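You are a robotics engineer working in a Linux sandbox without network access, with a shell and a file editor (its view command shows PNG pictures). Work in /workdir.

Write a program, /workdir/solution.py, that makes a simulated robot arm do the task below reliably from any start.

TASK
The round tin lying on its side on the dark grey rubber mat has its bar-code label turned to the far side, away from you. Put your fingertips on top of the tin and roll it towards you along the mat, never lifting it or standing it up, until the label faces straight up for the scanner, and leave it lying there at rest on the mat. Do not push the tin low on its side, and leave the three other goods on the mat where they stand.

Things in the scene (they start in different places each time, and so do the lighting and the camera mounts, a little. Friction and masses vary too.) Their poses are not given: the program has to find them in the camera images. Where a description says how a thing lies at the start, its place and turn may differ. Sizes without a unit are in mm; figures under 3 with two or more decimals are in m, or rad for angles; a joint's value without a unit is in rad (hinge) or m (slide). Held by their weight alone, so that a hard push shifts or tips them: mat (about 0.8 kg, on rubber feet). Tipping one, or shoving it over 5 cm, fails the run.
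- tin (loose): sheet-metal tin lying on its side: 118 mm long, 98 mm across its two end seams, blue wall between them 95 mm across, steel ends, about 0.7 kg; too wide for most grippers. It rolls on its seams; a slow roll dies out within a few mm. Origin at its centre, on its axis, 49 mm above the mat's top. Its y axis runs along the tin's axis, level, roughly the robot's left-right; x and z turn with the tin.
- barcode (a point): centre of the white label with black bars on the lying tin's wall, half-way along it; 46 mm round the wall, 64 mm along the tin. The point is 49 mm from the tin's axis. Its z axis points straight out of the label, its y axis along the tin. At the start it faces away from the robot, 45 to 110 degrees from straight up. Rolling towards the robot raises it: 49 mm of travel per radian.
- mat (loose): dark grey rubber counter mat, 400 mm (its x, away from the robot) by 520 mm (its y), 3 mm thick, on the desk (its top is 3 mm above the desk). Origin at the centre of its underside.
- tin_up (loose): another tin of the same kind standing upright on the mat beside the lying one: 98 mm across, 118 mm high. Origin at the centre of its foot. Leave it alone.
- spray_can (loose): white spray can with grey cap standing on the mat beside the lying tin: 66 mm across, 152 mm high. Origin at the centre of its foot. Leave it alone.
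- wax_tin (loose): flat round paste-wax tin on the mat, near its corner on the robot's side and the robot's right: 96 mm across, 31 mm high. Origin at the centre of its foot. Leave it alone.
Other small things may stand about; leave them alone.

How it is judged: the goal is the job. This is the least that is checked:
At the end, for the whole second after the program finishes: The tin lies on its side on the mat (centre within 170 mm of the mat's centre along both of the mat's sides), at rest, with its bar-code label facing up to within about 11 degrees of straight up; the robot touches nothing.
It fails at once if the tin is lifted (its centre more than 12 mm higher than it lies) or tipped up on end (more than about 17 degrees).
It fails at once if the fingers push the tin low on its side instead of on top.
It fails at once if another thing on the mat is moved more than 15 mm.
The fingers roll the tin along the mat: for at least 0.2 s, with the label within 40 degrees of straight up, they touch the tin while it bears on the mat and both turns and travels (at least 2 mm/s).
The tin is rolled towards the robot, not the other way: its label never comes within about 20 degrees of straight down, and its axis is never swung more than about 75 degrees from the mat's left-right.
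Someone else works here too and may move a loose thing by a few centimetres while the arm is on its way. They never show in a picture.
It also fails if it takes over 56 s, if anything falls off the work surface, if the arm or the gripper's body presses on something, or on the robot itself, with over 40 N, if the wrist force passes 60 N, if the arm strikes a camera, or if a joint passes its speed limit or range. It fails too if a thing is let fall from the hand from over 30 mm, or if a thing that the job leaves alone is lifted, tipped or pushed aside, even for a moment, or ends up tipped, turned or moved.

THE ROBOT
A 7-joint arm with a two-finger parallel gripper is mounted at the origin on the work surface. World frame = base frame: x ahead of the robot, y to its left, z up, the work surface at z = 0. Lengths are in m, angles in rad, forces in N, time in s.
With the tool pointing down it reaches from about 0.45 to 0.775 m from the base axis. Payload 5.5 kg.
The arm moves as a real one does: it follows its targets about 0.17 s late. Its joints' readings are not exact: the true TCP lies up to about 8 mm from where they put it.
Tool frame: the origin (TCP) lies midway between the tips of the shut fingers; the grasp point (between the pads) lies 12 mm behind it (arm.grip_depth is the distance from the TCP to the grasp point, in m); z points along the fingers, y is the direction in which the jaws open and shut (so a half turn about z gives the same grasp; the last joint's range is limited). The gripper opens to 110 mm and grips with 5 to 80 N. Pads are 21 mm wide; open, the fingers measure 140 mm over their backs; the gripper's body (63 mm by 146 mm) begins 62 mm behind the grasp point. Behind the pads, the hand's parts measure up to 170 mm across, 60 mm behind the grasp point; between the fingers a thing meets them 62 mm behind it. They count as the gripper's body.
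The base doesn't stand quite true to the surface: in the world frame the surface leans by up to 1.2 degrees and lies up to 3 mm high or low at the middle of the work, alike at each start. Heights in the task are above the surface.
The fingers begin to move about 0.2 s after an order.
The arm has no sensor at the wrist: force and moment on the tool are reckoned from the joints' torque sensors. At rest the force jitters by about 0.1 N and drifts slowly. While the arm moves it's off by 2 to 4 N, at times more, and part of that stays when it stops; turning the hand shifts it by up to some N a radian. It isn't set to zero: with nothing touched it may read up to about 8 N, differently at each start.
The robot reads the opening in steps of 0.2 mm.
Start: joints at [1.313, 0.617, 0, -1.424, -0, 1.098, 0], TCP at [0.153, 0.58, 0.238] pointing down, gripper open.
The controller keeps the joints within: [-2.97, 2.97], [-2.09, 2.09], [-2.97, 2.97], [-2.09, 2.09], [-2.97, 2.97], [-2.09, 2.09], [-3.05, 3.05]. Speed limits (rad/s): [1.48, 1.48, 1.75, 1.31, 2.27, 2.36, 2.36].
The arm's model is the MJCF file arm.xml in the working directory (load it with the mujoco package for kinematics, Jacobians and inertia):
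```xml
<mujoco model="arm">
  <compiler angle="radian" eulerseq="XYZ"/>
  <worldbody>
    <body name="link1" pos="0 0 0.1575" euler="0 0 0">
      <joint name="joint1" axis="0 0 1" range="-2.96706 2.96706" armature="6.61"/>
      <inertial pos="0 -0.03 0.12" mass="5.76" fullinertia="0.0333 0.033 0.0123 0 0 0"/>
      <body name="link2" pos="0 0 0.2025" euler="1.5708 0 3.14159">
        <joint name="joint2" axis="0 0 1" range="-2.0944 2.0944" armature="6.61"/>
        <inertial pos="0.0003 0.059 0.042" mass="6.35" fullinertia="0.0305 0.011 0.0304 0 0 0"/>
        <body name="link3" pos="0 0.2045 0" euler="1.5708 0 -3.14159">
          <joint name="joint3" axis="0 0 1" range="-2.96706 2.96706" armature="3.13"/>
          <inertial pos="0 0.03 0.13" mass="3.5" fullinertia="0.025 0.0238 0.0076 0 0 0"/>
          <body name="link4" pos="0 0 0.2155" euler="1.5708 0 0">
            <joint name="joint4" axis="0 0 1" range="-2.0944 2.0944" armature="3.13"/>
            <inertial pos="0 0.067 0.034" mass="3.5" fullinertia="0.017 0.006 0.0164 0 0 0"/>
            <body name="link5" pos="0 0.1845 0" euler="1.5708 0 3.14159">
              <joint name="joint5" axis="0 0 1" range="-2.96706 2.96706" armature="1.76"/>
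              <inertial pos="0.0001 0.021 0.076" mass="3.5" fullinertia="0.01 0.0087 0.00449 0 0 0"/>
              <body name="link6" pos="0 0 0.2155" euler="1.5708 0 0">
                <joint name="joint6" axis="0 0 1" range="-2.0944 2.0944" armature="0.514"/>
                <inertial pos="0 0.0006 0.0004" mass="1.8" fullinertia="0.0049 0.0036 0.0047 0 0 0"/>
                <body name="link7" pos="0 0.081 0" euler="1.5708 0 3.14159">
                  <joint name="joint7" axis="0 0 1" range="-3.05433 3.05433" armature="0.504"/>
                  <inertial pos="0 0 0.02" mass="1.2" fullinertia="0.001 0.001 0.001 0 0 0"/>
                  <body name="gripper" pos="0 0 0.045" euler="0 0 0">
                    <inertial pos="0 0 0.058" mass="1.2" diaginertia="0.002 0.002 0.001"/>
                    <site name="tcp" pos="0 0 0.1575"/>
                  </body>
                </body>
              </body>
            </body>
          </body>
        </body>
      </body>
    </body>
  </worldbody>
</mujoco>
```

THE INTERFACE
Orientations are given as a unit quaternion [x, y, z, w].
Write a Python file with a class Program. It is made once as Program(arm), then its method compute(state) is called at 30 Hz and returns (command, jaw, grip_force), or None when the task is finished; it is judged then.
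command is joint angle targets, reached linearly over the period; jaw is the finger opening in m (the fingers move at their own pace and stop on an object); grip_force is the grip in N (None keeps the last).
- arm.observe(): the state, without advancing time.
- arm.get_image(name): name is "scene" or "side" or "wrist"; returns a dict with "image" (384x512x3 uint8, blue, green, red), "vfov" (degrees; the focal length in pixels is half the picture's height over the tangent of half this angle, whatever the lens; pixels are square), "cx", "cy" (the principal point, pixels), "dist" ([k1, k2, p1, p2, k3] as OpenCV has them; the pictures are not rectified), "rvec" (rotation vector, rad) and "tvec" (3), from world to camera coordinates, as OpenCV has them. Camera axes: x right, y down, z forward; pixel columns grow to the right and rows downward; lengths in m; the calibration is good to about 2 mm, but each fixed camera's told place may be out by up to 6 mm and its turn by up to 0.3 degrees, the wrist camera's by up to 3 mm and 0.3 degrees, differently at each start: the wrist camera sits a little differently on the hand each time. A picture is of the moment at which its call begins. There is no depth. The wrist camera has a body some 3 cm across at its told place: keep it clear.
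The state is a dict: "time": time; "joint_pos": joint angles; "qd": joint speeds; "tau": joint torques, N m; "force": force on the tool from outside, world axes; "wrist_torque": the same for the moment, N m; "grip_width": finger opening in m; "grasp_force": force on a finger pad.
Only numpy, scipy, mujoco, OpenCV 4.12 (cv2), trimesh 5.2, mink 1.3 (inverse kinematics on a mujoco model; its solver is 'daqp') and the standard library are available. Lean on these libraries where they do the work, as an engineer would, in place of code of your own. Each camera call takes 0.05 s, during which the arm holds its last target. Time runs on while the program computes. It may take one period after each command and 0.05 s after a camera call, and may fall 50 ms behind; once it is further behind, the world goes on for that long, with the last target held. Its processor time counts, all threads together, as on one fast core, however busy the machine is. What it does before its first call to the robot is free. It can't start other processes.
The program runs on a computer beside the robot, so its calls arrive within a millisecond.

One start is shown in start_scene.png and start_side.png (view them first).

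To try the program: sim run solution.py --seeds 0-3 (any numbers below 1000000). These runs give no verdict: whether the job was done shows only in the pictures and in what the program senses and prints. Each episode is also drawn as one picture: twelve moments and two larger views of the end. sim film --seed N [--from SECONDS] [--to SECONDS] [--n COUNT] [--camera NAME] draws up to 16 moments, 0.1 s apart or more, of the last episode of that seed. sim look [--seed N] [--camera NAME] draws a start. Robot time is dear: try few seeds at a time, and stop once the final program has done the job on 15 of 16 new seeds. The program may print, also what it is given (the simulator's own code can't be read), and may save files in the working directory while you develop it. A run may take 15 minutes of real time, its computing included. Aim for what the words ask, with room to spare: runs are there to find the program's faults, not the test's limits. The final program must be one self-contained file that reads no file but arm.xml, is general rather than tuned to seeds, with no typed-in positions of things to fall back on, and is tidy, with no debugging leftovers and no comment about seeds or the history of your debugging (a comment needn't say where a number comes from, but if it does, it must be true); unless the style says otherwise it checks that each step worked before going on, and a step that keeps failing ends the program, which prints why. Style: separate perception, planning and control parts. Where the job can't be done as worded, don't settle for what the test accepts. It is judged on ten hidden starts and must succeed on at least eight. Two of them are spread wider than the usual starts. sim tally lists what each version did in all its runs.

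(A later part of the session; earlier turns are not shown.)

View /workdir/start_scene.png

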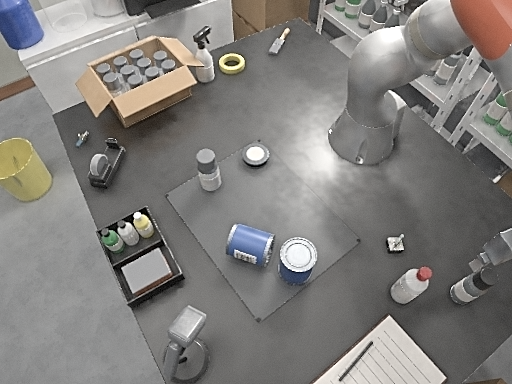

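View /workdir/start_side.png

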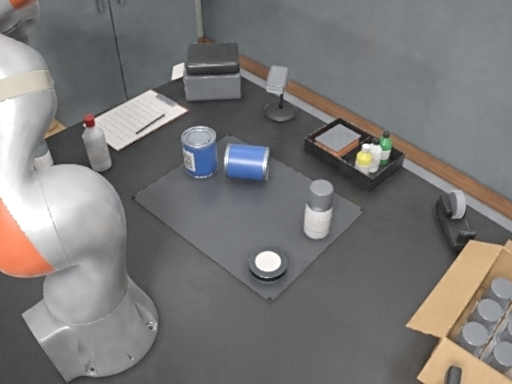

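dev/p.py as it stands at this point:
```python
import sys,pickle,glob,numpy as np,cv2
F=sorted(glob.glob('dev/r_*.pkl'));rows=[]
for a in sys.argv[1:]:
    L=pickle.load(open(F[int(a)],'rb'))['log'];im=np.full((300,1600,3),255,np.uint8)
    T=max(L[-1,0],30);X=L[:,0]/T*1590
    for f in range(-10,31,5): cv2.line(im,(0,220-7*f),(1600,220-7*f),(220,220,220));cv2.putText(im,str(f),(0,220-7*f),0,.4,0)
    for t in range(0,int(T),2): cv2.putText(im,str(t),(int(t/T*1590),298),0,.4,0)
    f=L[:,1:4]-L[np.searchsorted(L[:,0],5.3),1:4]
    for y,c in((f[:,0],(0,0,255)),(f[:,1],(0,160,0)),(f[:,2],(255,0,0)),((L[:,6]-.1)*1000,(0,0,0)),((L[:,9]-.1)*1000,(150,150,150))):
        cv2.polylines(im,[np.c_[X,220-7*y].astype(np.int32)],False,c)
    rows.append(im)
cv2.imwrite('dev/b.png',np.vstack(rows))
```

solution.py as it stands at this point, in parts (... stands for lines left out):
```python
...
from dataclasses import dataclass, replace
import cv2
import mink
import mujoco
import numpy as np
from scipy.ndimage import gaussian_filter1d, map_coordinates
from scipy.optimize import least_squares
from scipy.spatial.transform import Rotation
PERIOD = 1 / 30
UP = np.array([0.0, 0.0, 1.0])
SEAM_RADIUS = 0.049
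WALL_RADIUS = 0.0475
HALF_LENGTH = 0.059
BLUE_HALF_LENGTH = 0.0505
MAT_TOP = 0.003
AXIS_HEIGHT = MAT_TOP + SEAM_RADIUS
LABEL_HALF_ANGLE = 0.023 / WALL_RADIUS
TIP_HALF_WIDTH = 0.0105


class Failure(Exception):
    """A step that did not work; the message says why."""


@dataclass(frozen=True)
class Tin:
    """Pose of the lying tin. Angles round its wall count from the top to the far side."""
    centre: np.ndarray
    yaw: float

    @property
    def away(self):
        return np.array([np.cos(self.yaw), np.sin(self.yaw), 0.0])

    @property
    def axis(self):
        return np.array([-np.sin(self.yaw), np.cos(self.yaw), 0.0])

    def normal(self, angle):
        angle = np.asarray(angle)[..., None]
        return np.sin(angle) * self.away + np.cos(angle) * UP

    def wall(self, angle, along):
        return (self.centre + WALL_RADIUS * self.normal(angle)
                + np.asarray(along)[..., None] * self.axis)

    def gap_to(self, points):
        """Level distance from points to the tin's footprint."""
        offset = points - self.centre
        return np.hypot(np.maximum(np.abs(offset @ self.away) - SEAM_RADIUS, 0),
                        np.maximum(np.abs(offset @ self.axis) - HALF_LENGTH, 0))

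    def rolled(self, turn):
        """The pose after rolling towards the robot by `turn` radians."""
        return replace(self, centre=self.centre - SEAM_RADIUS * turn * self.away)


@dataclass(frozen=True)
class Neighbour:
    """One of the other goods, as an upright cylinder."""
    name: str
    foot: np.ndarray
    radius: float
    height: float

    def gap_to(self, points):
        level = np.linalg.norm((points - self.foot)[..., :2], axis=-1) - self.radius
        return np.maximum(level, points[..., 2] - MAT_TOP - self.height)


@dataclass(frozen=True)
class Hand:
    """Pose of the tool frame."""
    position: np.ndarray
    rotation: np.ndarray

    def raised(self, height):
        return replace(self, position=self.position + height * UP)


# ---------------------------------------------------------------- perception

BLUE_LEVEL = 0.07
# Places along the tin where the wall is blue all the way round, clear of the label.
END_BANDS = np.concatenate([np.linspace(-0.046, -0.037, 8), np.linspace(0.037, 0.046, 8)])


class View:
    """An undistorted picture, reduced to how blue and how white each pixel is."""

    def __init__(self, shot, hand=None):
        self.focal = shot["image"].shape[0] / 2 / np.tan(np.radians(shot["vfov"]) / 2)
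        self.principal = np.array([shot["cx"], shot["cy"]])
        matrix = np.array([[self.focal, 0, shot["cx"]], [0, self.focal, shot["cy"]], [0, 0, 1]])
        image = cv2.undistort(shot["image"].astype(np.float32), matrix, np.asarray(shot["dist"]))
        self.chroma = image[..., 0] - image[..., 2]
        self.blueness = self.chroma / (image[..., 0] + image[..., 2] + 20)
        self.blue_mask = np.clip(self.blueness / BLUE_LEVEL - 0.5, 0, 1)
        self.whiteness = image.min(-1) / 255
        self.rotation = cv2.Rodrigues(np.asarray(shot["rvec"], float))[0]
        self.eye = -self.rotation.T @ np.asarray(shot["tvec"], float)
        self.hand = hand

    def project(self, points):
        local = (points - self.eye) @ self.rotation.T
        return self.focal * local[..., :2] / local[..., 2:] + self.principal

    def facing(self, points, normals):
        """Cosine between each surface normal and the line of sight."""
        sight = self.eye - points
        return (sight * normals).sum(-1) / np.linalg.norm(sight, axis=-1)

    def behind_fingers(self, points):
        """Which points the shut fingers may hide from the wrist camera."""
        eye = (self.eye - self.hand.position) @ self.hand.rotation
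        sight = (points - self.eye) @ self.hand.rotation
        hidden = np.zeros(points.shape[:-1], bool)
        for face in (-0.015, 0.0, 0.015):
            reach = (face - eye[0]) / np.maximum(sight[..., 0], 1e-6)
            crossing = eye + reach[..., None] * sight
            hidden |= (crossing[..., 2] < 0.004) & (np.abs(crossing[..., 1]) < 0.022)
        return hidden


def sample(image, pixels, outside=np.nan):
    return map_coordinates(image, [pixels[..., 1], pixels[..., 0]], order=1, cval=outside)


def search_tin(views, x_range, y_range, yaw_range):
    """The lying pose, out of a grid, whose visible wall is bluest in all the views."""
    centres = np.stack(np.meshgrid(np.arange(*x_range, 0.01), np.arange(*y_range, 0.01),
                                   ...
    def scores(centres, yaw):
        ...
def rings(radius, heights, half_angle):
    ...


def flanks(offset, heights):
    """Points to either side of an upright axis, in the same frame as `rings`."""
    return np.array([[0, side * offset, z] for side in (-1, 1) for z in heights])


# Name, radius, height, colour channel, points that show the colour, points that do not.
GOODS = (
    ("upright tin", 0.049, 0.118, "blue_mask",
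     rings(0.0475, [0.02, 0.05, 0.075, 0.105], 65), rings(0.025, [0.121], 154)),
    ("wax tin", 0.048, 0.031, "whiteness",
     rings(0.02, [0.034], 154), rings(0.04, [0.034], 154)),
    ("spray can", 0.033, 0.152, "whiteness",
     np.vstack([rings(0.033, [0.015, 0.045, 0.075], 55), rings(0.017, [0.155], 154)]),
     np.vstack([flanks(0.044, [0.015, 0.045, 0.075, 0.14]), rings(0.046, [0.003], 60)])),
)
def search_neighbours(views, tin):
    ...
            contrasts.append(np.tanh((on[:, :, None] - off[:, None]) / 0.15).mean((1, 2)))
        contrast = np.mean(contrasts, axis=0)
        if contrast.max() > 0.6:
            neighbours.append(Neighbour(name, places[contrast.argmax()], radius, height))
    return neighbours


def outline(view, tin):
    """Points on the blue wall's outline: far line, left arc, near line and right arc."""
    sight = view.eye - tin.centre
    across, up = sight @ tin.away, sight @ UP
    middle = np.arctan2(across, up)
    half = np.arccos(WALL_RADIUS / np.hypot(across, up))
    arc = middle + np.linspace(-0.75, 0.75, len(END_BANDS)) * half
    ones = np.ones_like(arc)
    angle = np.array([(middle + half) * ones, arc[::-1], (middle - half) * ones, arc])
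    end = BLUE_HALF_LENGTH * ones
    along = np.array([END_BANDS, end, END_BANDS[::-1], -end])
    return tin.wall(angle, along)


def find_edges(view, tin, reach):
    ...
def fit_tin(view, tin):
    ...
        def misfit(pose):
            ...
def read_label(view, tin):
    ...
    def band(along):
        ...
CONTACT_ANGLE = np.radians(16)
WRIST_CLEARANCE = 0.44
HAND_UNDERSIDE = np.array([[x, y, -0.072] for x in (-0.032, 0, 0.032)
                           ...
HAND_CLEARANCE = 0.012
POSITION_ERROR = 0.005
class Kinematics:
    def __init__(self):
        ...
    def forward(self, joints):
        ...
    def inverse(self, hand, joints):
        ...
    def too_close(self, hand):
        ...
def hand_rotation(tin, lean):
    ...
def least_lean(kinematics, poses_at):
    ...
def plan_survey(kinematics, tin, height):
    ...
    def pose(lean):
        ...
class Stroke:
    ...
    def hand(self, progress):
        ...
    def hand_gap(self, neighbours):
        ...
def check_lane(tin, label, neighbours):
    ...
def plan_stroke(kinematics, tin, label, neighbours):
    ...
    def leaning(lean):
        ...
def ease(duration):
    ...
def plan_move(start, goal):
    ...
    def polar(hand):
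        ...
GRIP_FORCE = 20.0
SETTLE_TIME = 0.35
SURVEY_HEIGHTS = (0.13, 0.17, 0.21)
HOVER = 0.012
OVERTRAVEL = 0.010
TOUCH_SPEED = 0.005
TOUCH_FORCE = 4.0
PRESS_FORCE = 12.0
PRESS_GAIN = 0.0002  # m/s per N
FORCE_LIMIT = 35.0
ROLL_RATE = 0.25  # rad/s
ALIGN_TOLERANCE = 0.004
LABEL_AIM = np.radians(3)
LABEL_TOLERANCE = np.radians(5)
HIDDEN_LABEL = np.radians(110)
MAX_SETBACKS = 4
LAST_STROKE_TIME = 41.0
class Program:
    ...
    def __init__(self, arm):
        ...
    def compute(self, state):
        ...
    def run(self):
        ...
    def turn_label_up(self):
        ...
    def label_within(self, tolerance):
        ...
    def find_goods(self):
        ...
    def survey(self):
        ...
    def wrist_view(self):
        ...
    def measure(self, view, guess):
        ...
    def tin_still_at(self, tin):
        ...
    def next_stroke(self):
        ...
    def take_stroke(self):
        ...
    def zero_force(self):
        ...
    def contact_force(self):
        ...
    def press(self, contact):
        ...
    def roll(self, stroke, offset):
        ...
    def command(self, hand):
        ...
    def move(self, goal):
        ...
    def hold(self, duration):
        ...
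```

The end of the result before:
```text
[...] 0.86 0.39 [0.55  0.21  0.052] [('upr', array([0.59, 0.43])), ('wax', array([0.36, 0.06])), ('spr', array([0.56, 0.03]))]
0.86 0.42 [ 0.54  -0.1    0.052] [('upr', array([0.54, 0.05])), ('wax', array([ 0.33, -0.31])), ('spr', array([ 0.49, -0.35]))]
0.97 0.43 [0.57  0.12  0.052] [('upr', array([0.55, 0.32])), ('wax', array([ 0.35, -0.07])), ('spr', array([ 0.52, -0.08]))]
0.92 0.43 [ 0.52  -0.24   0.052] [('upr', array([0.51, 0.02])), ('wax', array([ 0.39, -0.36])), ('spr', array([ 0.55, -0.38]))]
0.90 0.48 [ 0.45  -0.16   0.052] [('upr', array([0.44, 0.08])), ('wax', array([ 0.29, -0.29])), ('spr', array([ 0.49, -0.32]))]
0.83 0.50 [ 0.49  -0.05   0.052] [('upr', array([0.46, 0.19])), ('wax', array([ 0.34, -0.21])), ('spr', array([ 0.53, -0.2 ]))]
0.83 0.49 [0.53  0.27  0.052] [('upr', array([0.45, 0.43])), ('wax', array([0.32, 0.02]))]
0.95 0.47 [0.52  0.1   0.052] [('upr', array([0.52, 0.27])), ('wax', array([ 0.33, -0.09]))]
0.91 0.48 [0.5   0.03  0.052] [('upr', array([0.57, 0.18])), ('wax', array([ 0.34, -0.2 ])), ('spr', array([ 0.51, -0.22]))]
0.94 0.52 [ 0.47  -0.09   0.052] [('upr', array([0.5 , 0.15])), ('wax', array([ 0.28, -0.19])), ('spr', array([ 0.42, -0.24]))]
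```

```bash
cd /workdir; sim run solution.py --seeds 1000-1007 | sed 's/peaks (.*): //'
```

```text
seed 1000: ran (27.42 s, 0.19 s of it while the program computed)
  {'wrist_N': 14.69, 'joint_speed': 0.54}
  printed:
    Done: the label is -0.5 degrees from straight up
seed 1001: ran (19.32 s, 0.17 s of it while the program computed)
  {'wrist_N': 13.59, 'joint_speed': 0.54}
  printed:
    Done: the label is -1.5 degrees from straight up
seed 1002: ran (37.78 s, 0.2 s of it while the program computed)
  {'wrist_N': 19.89, 'joint_speed': 0.54}
  printed:
    Done: the label is 0.0 degrees from straight up
seed 1003: ran (36.08 s, 0.19 s of it while the program computed)
  {'wrist_N': 18.73, 'joint_speed': 0.55}
  printed:
    Done: the label is 0.5 degrees from straight up
seed 1004: ran (27.77 s, 0.14 s of it while the program computed)
  {'wrist_N': 19.95, 'joint_speed': 0.55}
  printed:
    Done: the label is -0.5 degrees from straight up
seed 1005: ran (28.33 s, 0.13 s of it while the program computed)
  {'wrist_N': 19.17, 'joint_speed': 0.51}
  printed:
    Done: the label is 0.0 degrees from straight up
seed 1006: ran (27.55 s, 0.18 s of it while the program computed)
  {'wrist_N': 18.61, 'joint_speed': 0.54}
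  printed:
    Done: the label is 0.0 degrees from straight up
seed 1007: ran (25.92 s, 0.16 s of it while the program computed)
  {'wrist_N': 18.48, 'joint_speed': 0.47}
  printed:
    Done: the label is 0.5 degrees from straight up
seed 1000 drawn, picture: /workdir/pics/film_32_1000.png
seed 1001 drawn, picture: /workdir/pics/film_32_1001.png
seed 1002 drawn, picture: /workdir/pics/film_32_1002.png
seed 1003 drawn, picture: /workdir/pics/film_32_1003.png
seed 1004 drawn, picture: /workdir/pics/film_32_1004.png
seed 1005 drawn, picture: /workdir/pics/film_32_1005.png
seed 1006 drawn, picture: /workdir/pics/film_32_1006.png
seed 1007 drawn, picture: /workdir/pics/film_32_1007.png
8 run
```

```bash
cd /workdir; cat > dev/e.py <<'E'
import cv2,sys,glob,numpy as np
R=[]
for s in sys.argv[1:]:
    im=cv2.imread(sorted(glob.glob(f'pics/film_*_{s}.png'))[-1])
    a=cv2.resize(im[30:210,60:260],(333,300));b=cv2.resize(im[480:660,960:1160],(333,300))
    r=np.hstack([a,b,cv2.resize(im[675:],(800,300))]);cv2.putText(r,s,(5,290),0,.8,(0,255,255),2);R.append(r)
cv2.imwrite('dev/a.png',np.vstack(R[:4]));cv2.imwrite('dev/b.png',np.vstack(R[4:]))
E
python dev/e.py $(seq 1000 1007)
```

View /workdir/dev/a.png

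View /workdir/dev/b.png

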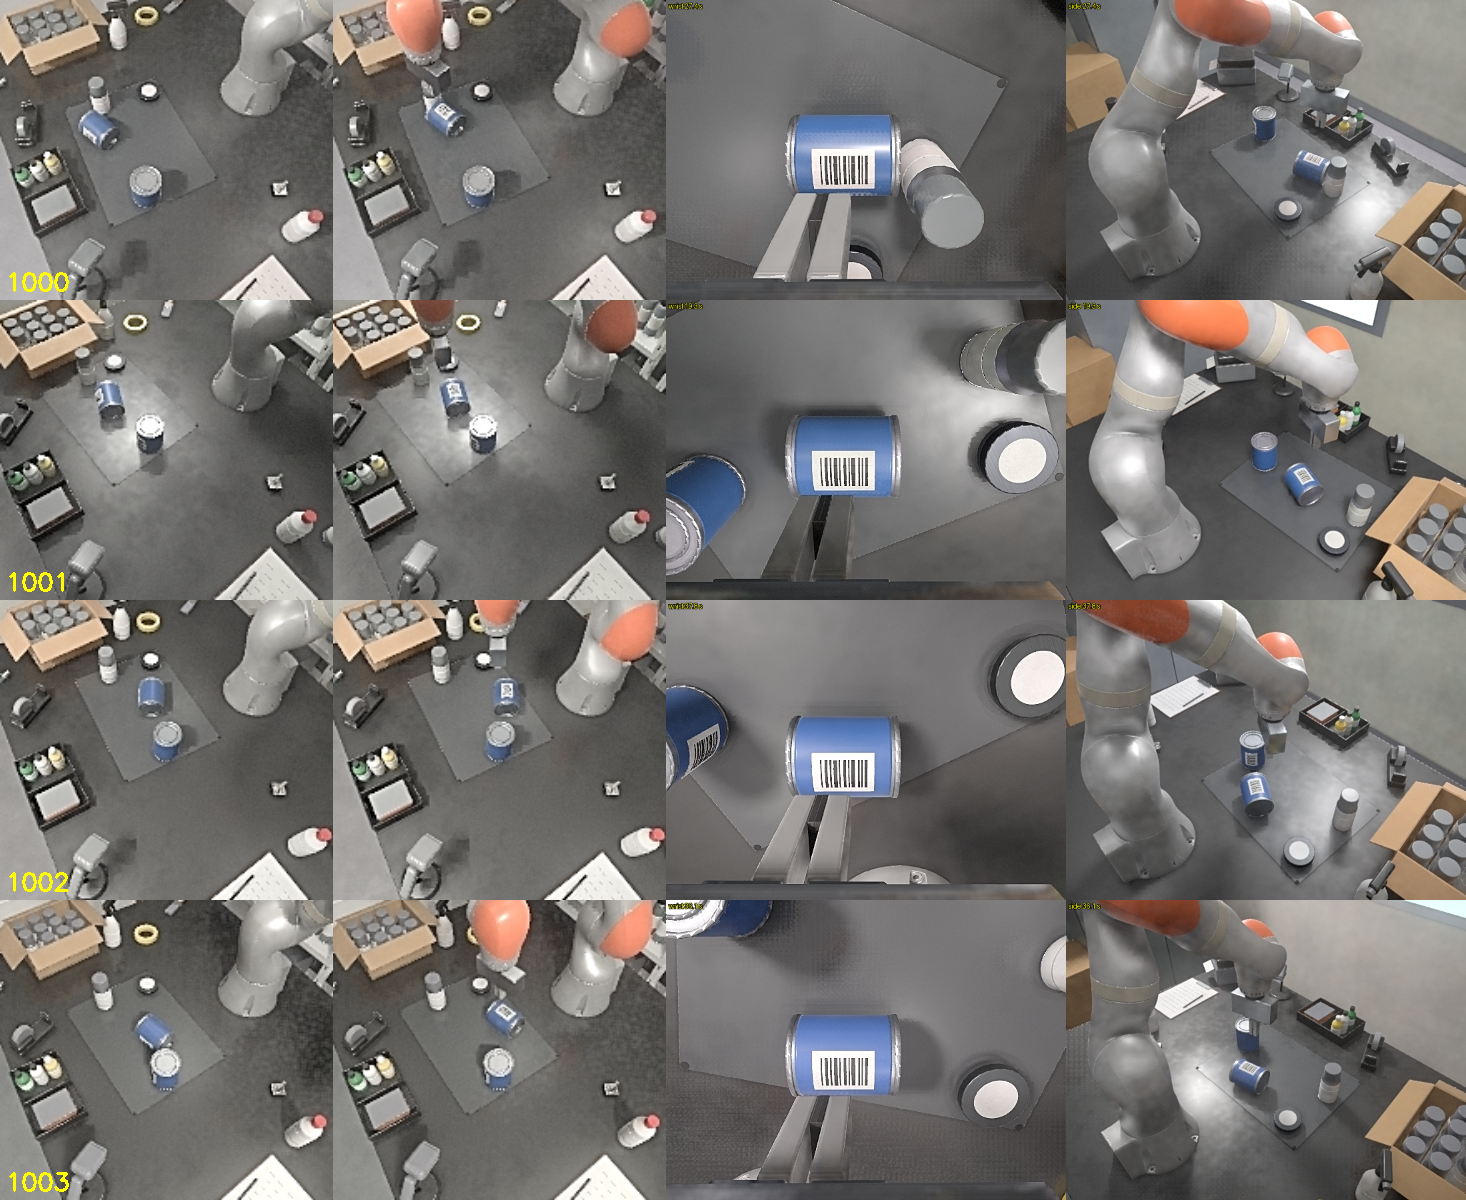

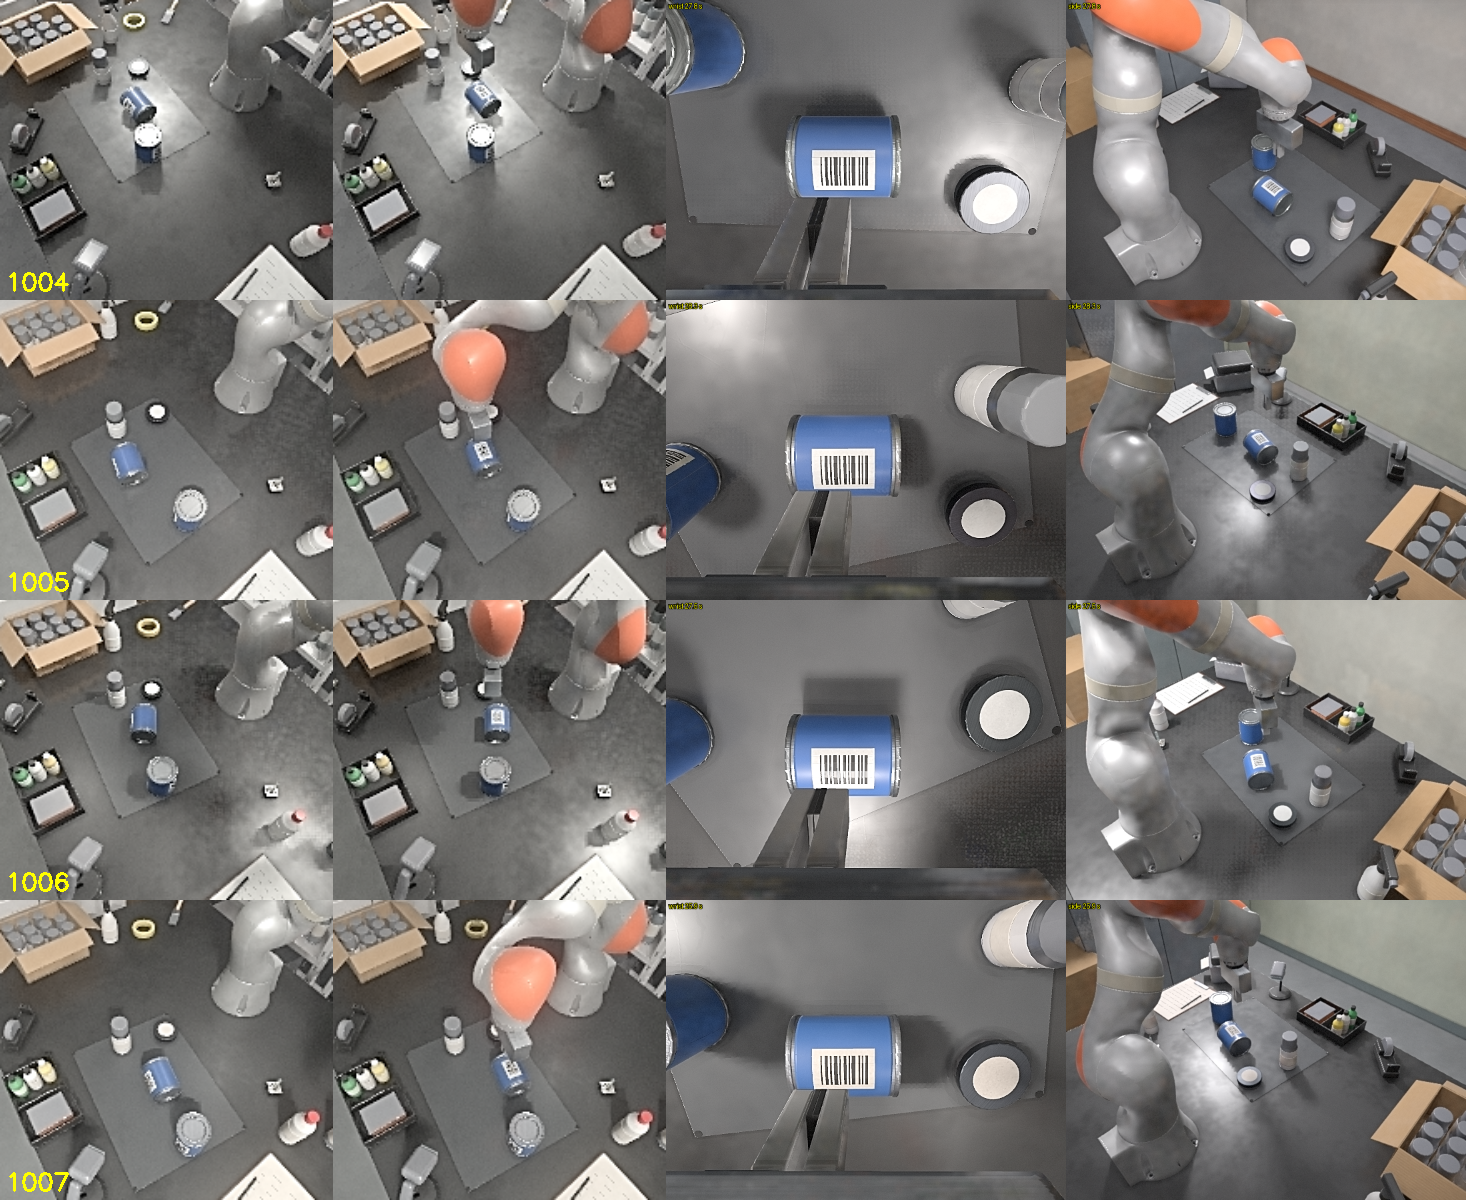

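```bash
cd /workdir; sim film --seed 1000 --camera side --from 0 --to 27 --n 12; sim film --seed 1000 --camera wrist --from 4 --to 27 --n 12
```

```text
picture: /workdir/pics/part_0_1000.png
picture: /workdir/pics/part_1_1000.png
```

View /workdir/pics/part_0_1000.png

View /workdir/pics/part_1_1000.png

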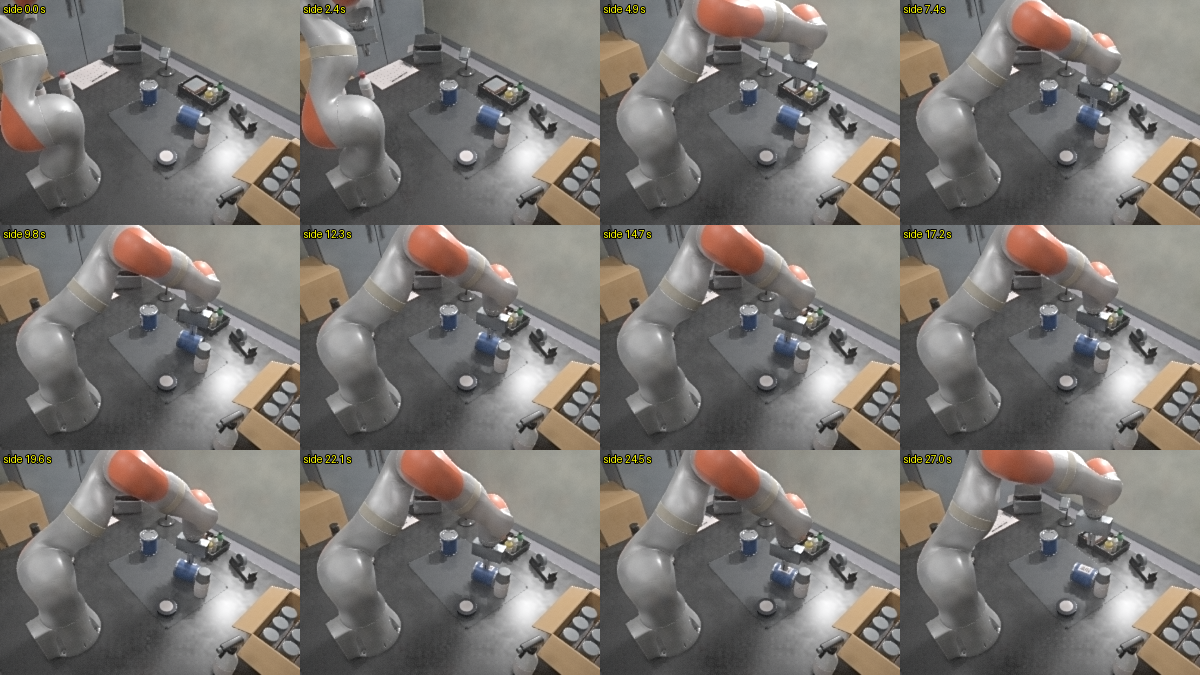

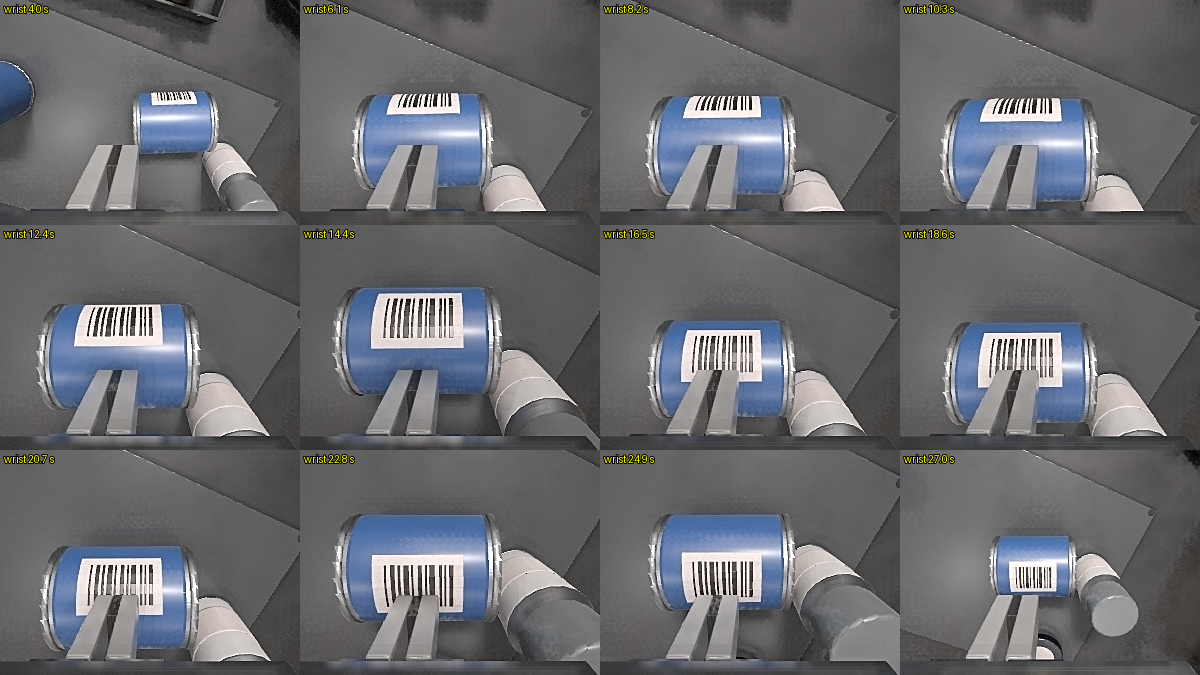

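```bash
cd /workdir; mkdir -p dev/looks; time (for s in $(seq 2000 2079) 1000; do f=$(sim look --seed $s --camera scene | awk '{print $2}'); mv $f dev/looks/$s.png; done)
cat > dev/t5.py <<'E'
import sys;sys.path.insert(0,'.')
from solution import *
import pickle,glob
G=[pickle.load(open(f,'rb'))['scene'] for f in glob.glob('dev/g_*.pkl')]
sh=dict(G[0]);sh['rvec']=np.mean([g['rvec'] for g in G],0);sh['tvec']=np.mean([g['tvec'] for g in G],0)
out=[]
for f in sorted(glob.glob('dev/looks/*.png')):
    sh['image']=cv2.imread(f);v=View(sh,Hand(np.array([0,0,5.]),np.eye(3)));v.behind_fingers=lambda p:np.zeros(p.shape[:-1],bool)
    t=search_tin([v],(.3,.85),(-.5,.5),(-.9,.9));t=fit_tin(v,t) or t;l=read_label(v,t);L=l if l and l>.6 else 1.8
    N=search_neighbours([v],t)
    g={n.name[:3]:(round(1e3*(t.gap_to(n.foot)-n.radius)),round(1e3*(min(t.rolled(a).gap_to(n.foot) for a in np.linspace(0,L,20))-n.radius))) for n in N}
    out.append((min([x[1] for x in g.values()]+[999]),f,t.centre.round(3),round(np.degrees(t.yaw)),round(np.degrees(L)),g))
out.sort(key=lambda o:o[0])
for o in out[:20]: print(*o)
T=[cv2.resize(cv2.imread(o[1])[70:350,120:400],(400,400)) for o in out[:12]]
cv2.imwrite('dev/a.png',np.vstack([np.hstack(T[i:i+4]) for i in(0,4,8)]))
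E
python dev/t5.py
```

View /workdir/dev/a.png

```text
-35 dev/looks/2065.png [ 0.46  -0.18   0.052] 11 92 {'upr': (172, 172), 'wax': (12, -35), 'spr': (34, 34)}
2 dev/looks/2031.png [ 0.516 -0.139  0.052] 2 67 {'upr': (180, 180), 'wax': (45, 2), 'spr': (35, 35)}
4 dev/looks/1000.png [ 0.627 -0.116  0.051] 19 77 {'upr': (168, 168), 'wax': (179, 113), 'spr': (32, 4)}
4 dev/looks/2074.png [0.47  0.159 0.051] 5 96 {'upr': (156, 156), 'wax': (77, 4), 'spr': (52, 52)}
13 dev/looks/2027.png [ 0.635 -0.029  0.048] -3 84 {'upr': (54, 13), 'wax': (245, 197), 'spr': (211, 196)}
18 dev/looks/2052.png [0.555 0.04  0.049] -7 87 {'upr': (53, 18), 'wax': (221, 182), 'spr': (190, 190)}
21 dev/looks/2030.png [0.655 0.146 0.052] -13 103 {'upr': (77, 21), 'wax': (239, 202), 'spr': (190, 190)}
21 dev/looks/2039.png [0.57  0.236 0.051] -17 92 {'upr': (79, 21), 'wax': (210, 189), 'spr': (154, 154)}
22 dev/looks/2018.png [ 0.551 -0.126  0.051] 30 63 {'upr': (174, 174), 'wax': (143, 89), 'spr': (39, 22)}
28 dev/looks/2060.png [0.654 0.126 0.049] -10 43 {'upr': (176, 169), 'wax': (140, 107), 'spr': (28, 28)}
28 dev/looks/2079.png [ 0.591 -0.009  0.051] 16 68 {'upr': (162, 162), 'wax': (125, 66), 'spr': (48, 28)}
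32 dev/looks/2073.png [0.464 0.294 0.05 ] 5 77 {'upr': (32, 32), 'wax': (170, 152), 'spr': (169, 169)}
34 dev/looks/2012.png [ 0.52  -0.18   0.052] -11 58 {'upr': (186, 186), 'wax': (105, 62), 'spr': (34, 34)}
34 dev/looks/2066.png [ 0.548 -0.001  0.052] 13 82 {'upr': (162, 162), 'wax': (113, 43), 'spr': (43, 34)}
36 dev/looks/2019.png [ 0.61  -0.12   0.052] -46 103 {'upr': (124, 36), 'wax': (157, 157), 'spr': (72, 72)}
37 dev/looks/2042.png [ 0.577 -0.01   0.043] -43 103 {'upr': (83, 37), 'wax': (158, 157)}
39 dev/looks/2033.png [0.581 0.042 0.052] 8 58 {'upr': (174, 174), 'wax': (84, 39), 'spr': (140, 130)}
39 dev/looks/2034.png [0.464 0.159 0.04 ] -36 76 {'upr': (168, 168), 'wax': (49, 49), 'spr': (39, 39)}
40 dev/looks/2040.png [ 0.598 -0.008  0.051] -7 79 {'upr': (174, 174), 'wax': (129, 71), 'spr': (40, 40)}
40 dev/looks/2049.png [ 0.571 -0.004  0.052] 11 103 {'upr': (126, 126), 'wax': (127, 40), 'spr': (80, 76)}

real	4m7.788s
user	0m3.263s
sys	0m1.279s
```

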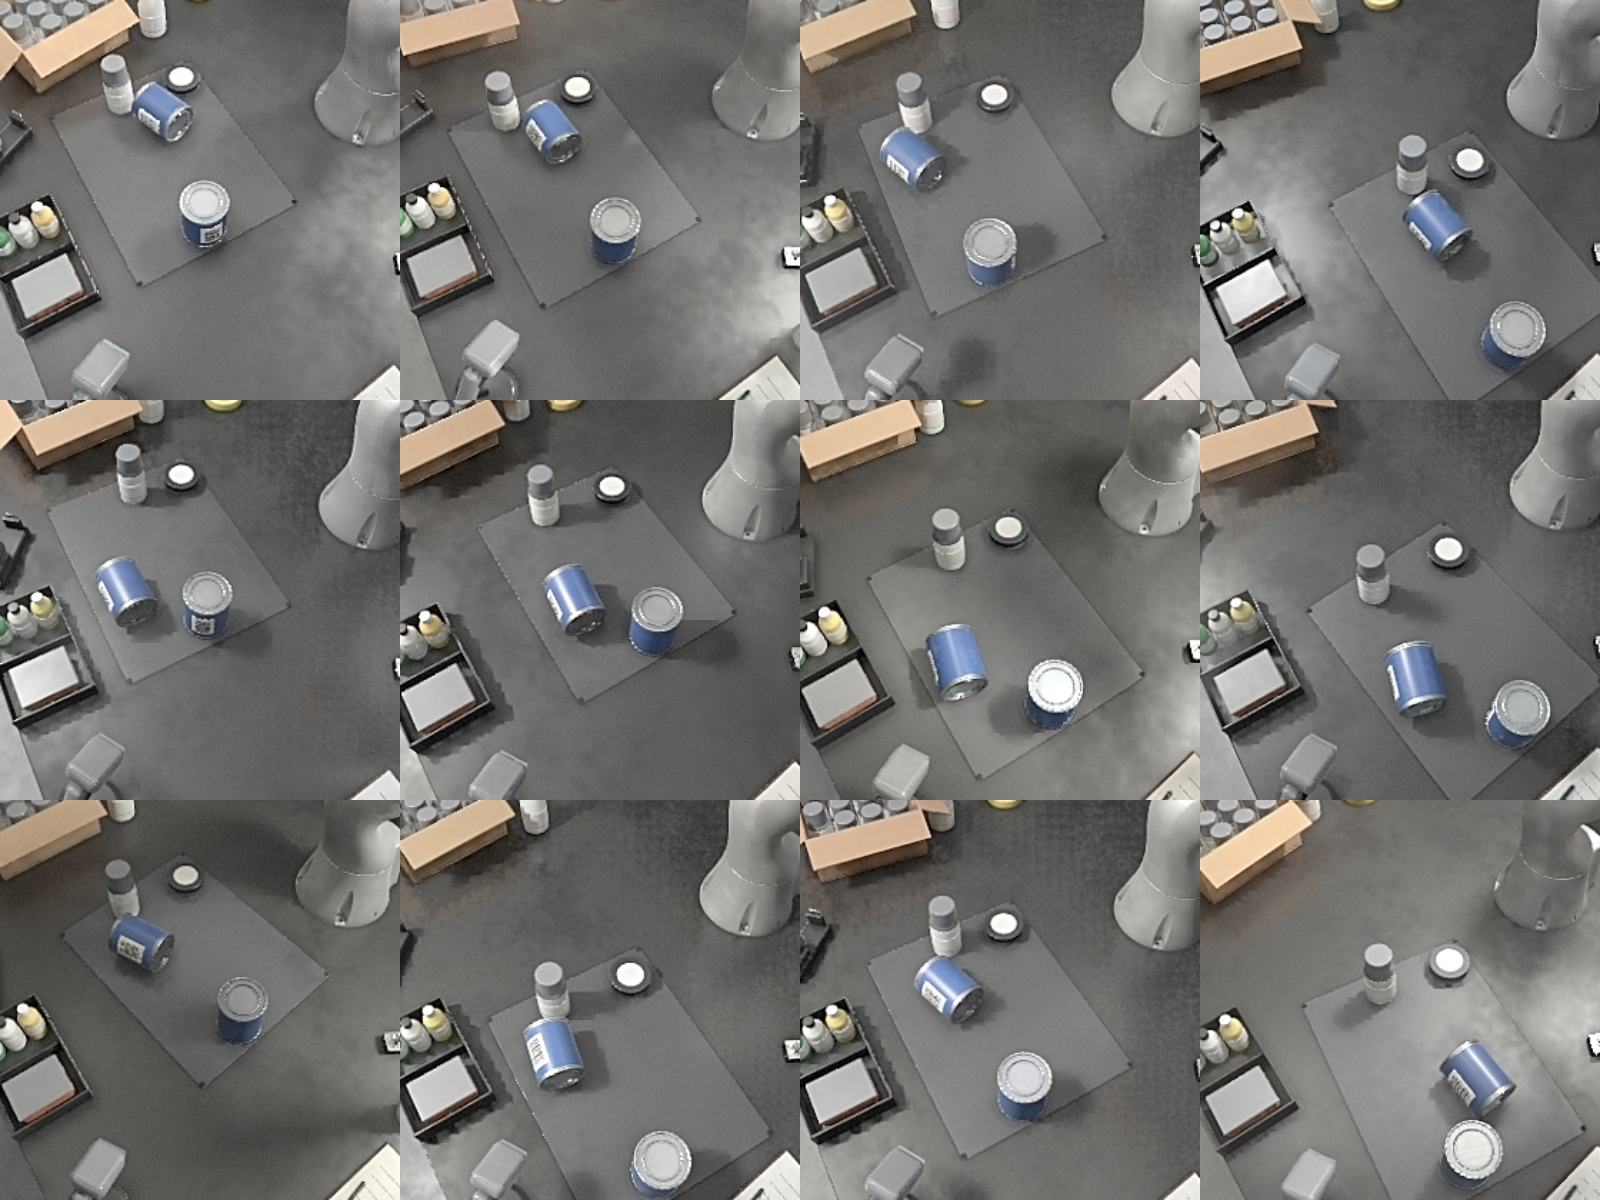

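```bash
cd /workdir; cp solution.py dev/v1.py; python - <<'E'
s=open('solution.py').read()
a=s.index("# Name, radius, height, colour");b=s.index("def outline")
s=s[:a]+'''@dataclass(frozen=True)
class Kind:
    """Size of one of the other goods, points that show its colour, and points that do not."""
    name: str
    radius: float
    height: float
    channel: str
    coloured: np.ndarray
    plain: np.ndarray


KINDS = (
    Kind("upright tin", 0.049, 0.118, "blue_mask",
         rings(0.0475, [0.018, 0.045, 0.08, 0.105], 60),
         np.vstack([rings(0.04, [0.121], 154), rings(0.054, [0.003], 60)])),
    Kind("wax tin", 0.048, 0.031, "whiteness",
         rings(0.024, [0.034], 154), rings(0.036, [0.034], 154)),
    Kind("spray can", 0.033, 0.152, "whiteness",
         np.vstack([rings(0.033, [0.01, 0.045, 0.075], 55), rings(0.017, [0.155], 154)]),
         np.vstack([flanks(0.042, [0.015, 0.045, 0.075, 0.14]), rings(0.04, [0.003], 60)])),
)


def match_kind(views, kind, feet):
    """The foot place at which the colour stands out most, or None if it nowhere does."""
    contrast = 0.0
    for view in views:
        towards = (view.eye - feet) * [1, 1, 0]
        towards /= np.linalg.norm(towards, axis=1, keepdims=True)
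        frames = np.stack([towards, np.cross(UP, towards), np.tile(UP, (len(feet), 1))], 1)
        image = getattr(view, kind.channel)
        on, off = (sample(image, view.project(feet[:, None] + points @ frames))
                   for points in (kind.coloured, kind.plain))
        pairs = np.nan_to_num(np.tanh((on[:, :, None] - off[:, None]) / 0.15))
        contrast += pairs.mean((1, 2)) / len(views)
    global DBG;DBG=contrast.max()
    if contrast.max() < MIN_CONTRAST:
        return None
    return feet[contrast > contrast.max() - 0.02].mean(0)


def free_places(tin, kind, centre, span, step):
    """A grid of foot places on the mat about `centre`, clear of the lying tin."""
    offsets = np.arange(-span, span, step)
    feet = np.stack(np.meshgrid(centre[0] + offsets, centre[1] + offsets,
                                [tin.centre[2] - AXIS_HEIGHT]), -1).reshape(-1, 3)
    return feet[tin.gap_to(feet) > kind.radius - 0.01]


def search_neighbours(views, tin):
    """Those of the other goods that show clearly near the lying tin."""
    neighbours = []
    for kind in KINDS:
        feet = free_places(tin, kind, tin.centre - 0.05 * tin.away, 0.28, 0.006)
        for other in neighbours:
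            feet = feet[np.linalg.norm(feet - other.foot, axis=1) > kind.radius + other.kind.radius]
        foot = match_kind(views, kind, feet)
        if foot is not None:
            neighbours.append(Neighbour(kind, foot))
    return neighbours


def refine_neighbour(view, tin, other):
    """The neighbour as the wrist camera sees it now, or unchanged if it is out of sight."""
    foot = match_kind([view], other.kind, free_places(tin, other.kind, other.foot, 0.06, 0.002))
    return other if foot is None else replace(other, foot=foot)


'''+s[b:]
s=s.replace("BLUE_LEVEL = 0.07\n","BLUE_LEVEL = 0.07\nMIN_CONTRAST = 0.4\n")
s=s.replace('''    name: str
    foot: np.ndarray
    radius: float
    height: float
''','''    kind: "Kind"
    foot: np.ndarray
''').replace("axis=-1) - self.radius","axis=-1) - self.kind.radius").replace("points[..., 2] - MAT_TOP - self.height","points[..., 2] - self.foot[2] - MAT_TOP - self.kind.height")
open('solution.py','w').write(s)
E
cat > dev/t6.py <<'E'
import sys;sys.path.insert(0,'.')
import solution as S
from solution import *
import pickle,glob
K=Kinematics();T=[];seen=set()
for f in sorted(glob.glob('dev/r_*.pkl')):
    g=pickle.load(open(f,'rb'));V=[View(s[2]) for s in g['shots'][:2]]
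    t=search_tin(V,(.3,.85),(-.5,.5),(-1.2,1.2));N=search_neighbours(V,t)
    key=tuple(t.centre.round(2))
    if key in seen or not g['meas'][0][2]: continue
    seen.add(key)
    for m in(g['meas'][0],):
        n,st,sh=g['shots'][m[0]];v=View(sh,K.forward(st['joint_pos']));tin=Tin(*m[2]);im=cv2.cvtColor((v.whiteness*255).astype(np.uint8),cv2.COLOR_GRAY2BGR);s=''
        for o in N:
            r=refine_neighbour(v,tin,o);s+=' | %s %.2f %s'%(o.kind.name[:3],S.DBG,((r.foot-o.foot)*1e3).round())
            for x,c in((o,(0,0,255)),(r,(0,255,0))):
                for z in(.003,o.kind.height+.003):
                    a=np.linspace(0,6.3,30);R=o.kind.radius;cv2.polylines(im,[np.round(v.project(x.foot+np.c_[R*np.cos(a),R*np.sin(a),z+0*a])).astype(np.int32)],False,c)
        print(s);T.append(im)
while len(T)%3:T.append(T[0]*0)
cv2.imwrite('dev/a.png',np.vstack([np.hstack(T[i:i+3]) for i in range(0,len(T),3)]))
for f in sorted(glob.glob('dev/g_*.pkl')):
    g=pickle.load(open(f,'rb'));V=[View(g[n]) for n in('scene','side')]
    t=search_tin(V,(.3,.85),(-.5,.5),(-1.2,1.2));N=search_neighbours(V,t)
    print('%.2f'%S.DBG,[(n.kind.name[:3],n.foot[:2].round(3)) for n in N])
E
python dev/t6.py
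```

View /workdir/dev/a.png

```text
 | upr 0.36 [0. 0. 0.] | wax 0.03 [0. 0. 0.] | spr 0.51 [ 5. -7.  1.]
 | upr 0.09 [0. 0. 0.] | wax 1.00 [-3. -3.  2.] | spr 0.99 [-1. -8.  2.]
 | upr 0.49 [-1. -3.  1.] | wax 0.99 [-7. -7.  1.] | spr 0.39 [0. 0. 0.]
 | upr 0.54 [-5.  0.  7.] | wax 0.05 [0. 0. 0.] | spr 0.26 [0. 0. 0.]
 | upr 0.62 [ 6. -2.  4.] | wax 0.14 [0. 0. 0.] | spr 0.61 [ 4. -6.  4.]
 | upr 0.15 [0. 0. 0.] | wax 0.70 [-10.  -4.  -1.] | spr 0.62 [-42.  56.  -1.]
 | upr 0.51 [10. -3.  6.] | wax 0.39 [0. 0. 0.] | spr 0.45 [-2. -6.  6.]
 | upr 0.91 [ -1. -14.   1.] | wax 0.01 [0. 0. 0.] | spr 0.20 [0. 0. 0.]
0.86 [('upr', array([0.423, 0.265])), ('wax', array([ 0.348, -0.149])), ('spr', array([ 0.534, -0.137]))]
0.85 [('upr', array([0.564, 0.021])), ('wax', array([ 0.314, -0.346])), ('spr', array([ 0.434, -0.373]))]
0.71 [('upr', array([0.588, 0.428])), ('wax', array([0.36 , 0.059])), ('spr', array([0.558, 0.026]))]
0.81 [('upr', array([0.54 , 0.054])), ('wax', array([ 0.324, -0.315])), ('spr', array([ 0.492, -0.351]))]
0.78 [('upr', array([0.555, 0.32 ])), ('wax', array([ 0.352, -0.06 ])), ('spr', array([ 0.522, -0.088]))]
0.75 [('upr', array([0.502, 0.025])), ('wax', array([ 0.39 , -0.361])), ('spr', array([ 0.552, -0.379]))]
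0.80 [('upr', array([0.438, 0.08 ])), ('wax', array([ 0.291, -0.289])), ('spr', array([ 0.492, -0.322]))]
0.85 [('upr', array([0.46 , 0.189])), ('wax', array([ 0.342, -0.214])), ('spr', array([ 0.522, -0.206]))]
0.48 [('upr', array([0.452, 0.428])), ('wax', array([0.326, 0.026])), ('spr', array([0.456, 0.018]))]
0.49 [('upr', array([0.516, 0.277])), ('wax', array([ 0.332, -0.091])), ('spr', array([ 0.479, -0.13 ]))]
0.79 [('upr', array([0.57 , 0.178])), ('wax', array([ 0.339, -0.203])), ('spr', array([ 0.513, -0.23 ]))]
0.71 [('upr', array([0.504, 0.153])), ('wax', array([ 0.286, -0.199])), ('spr', array([ 0.415, -0.259]))]
```

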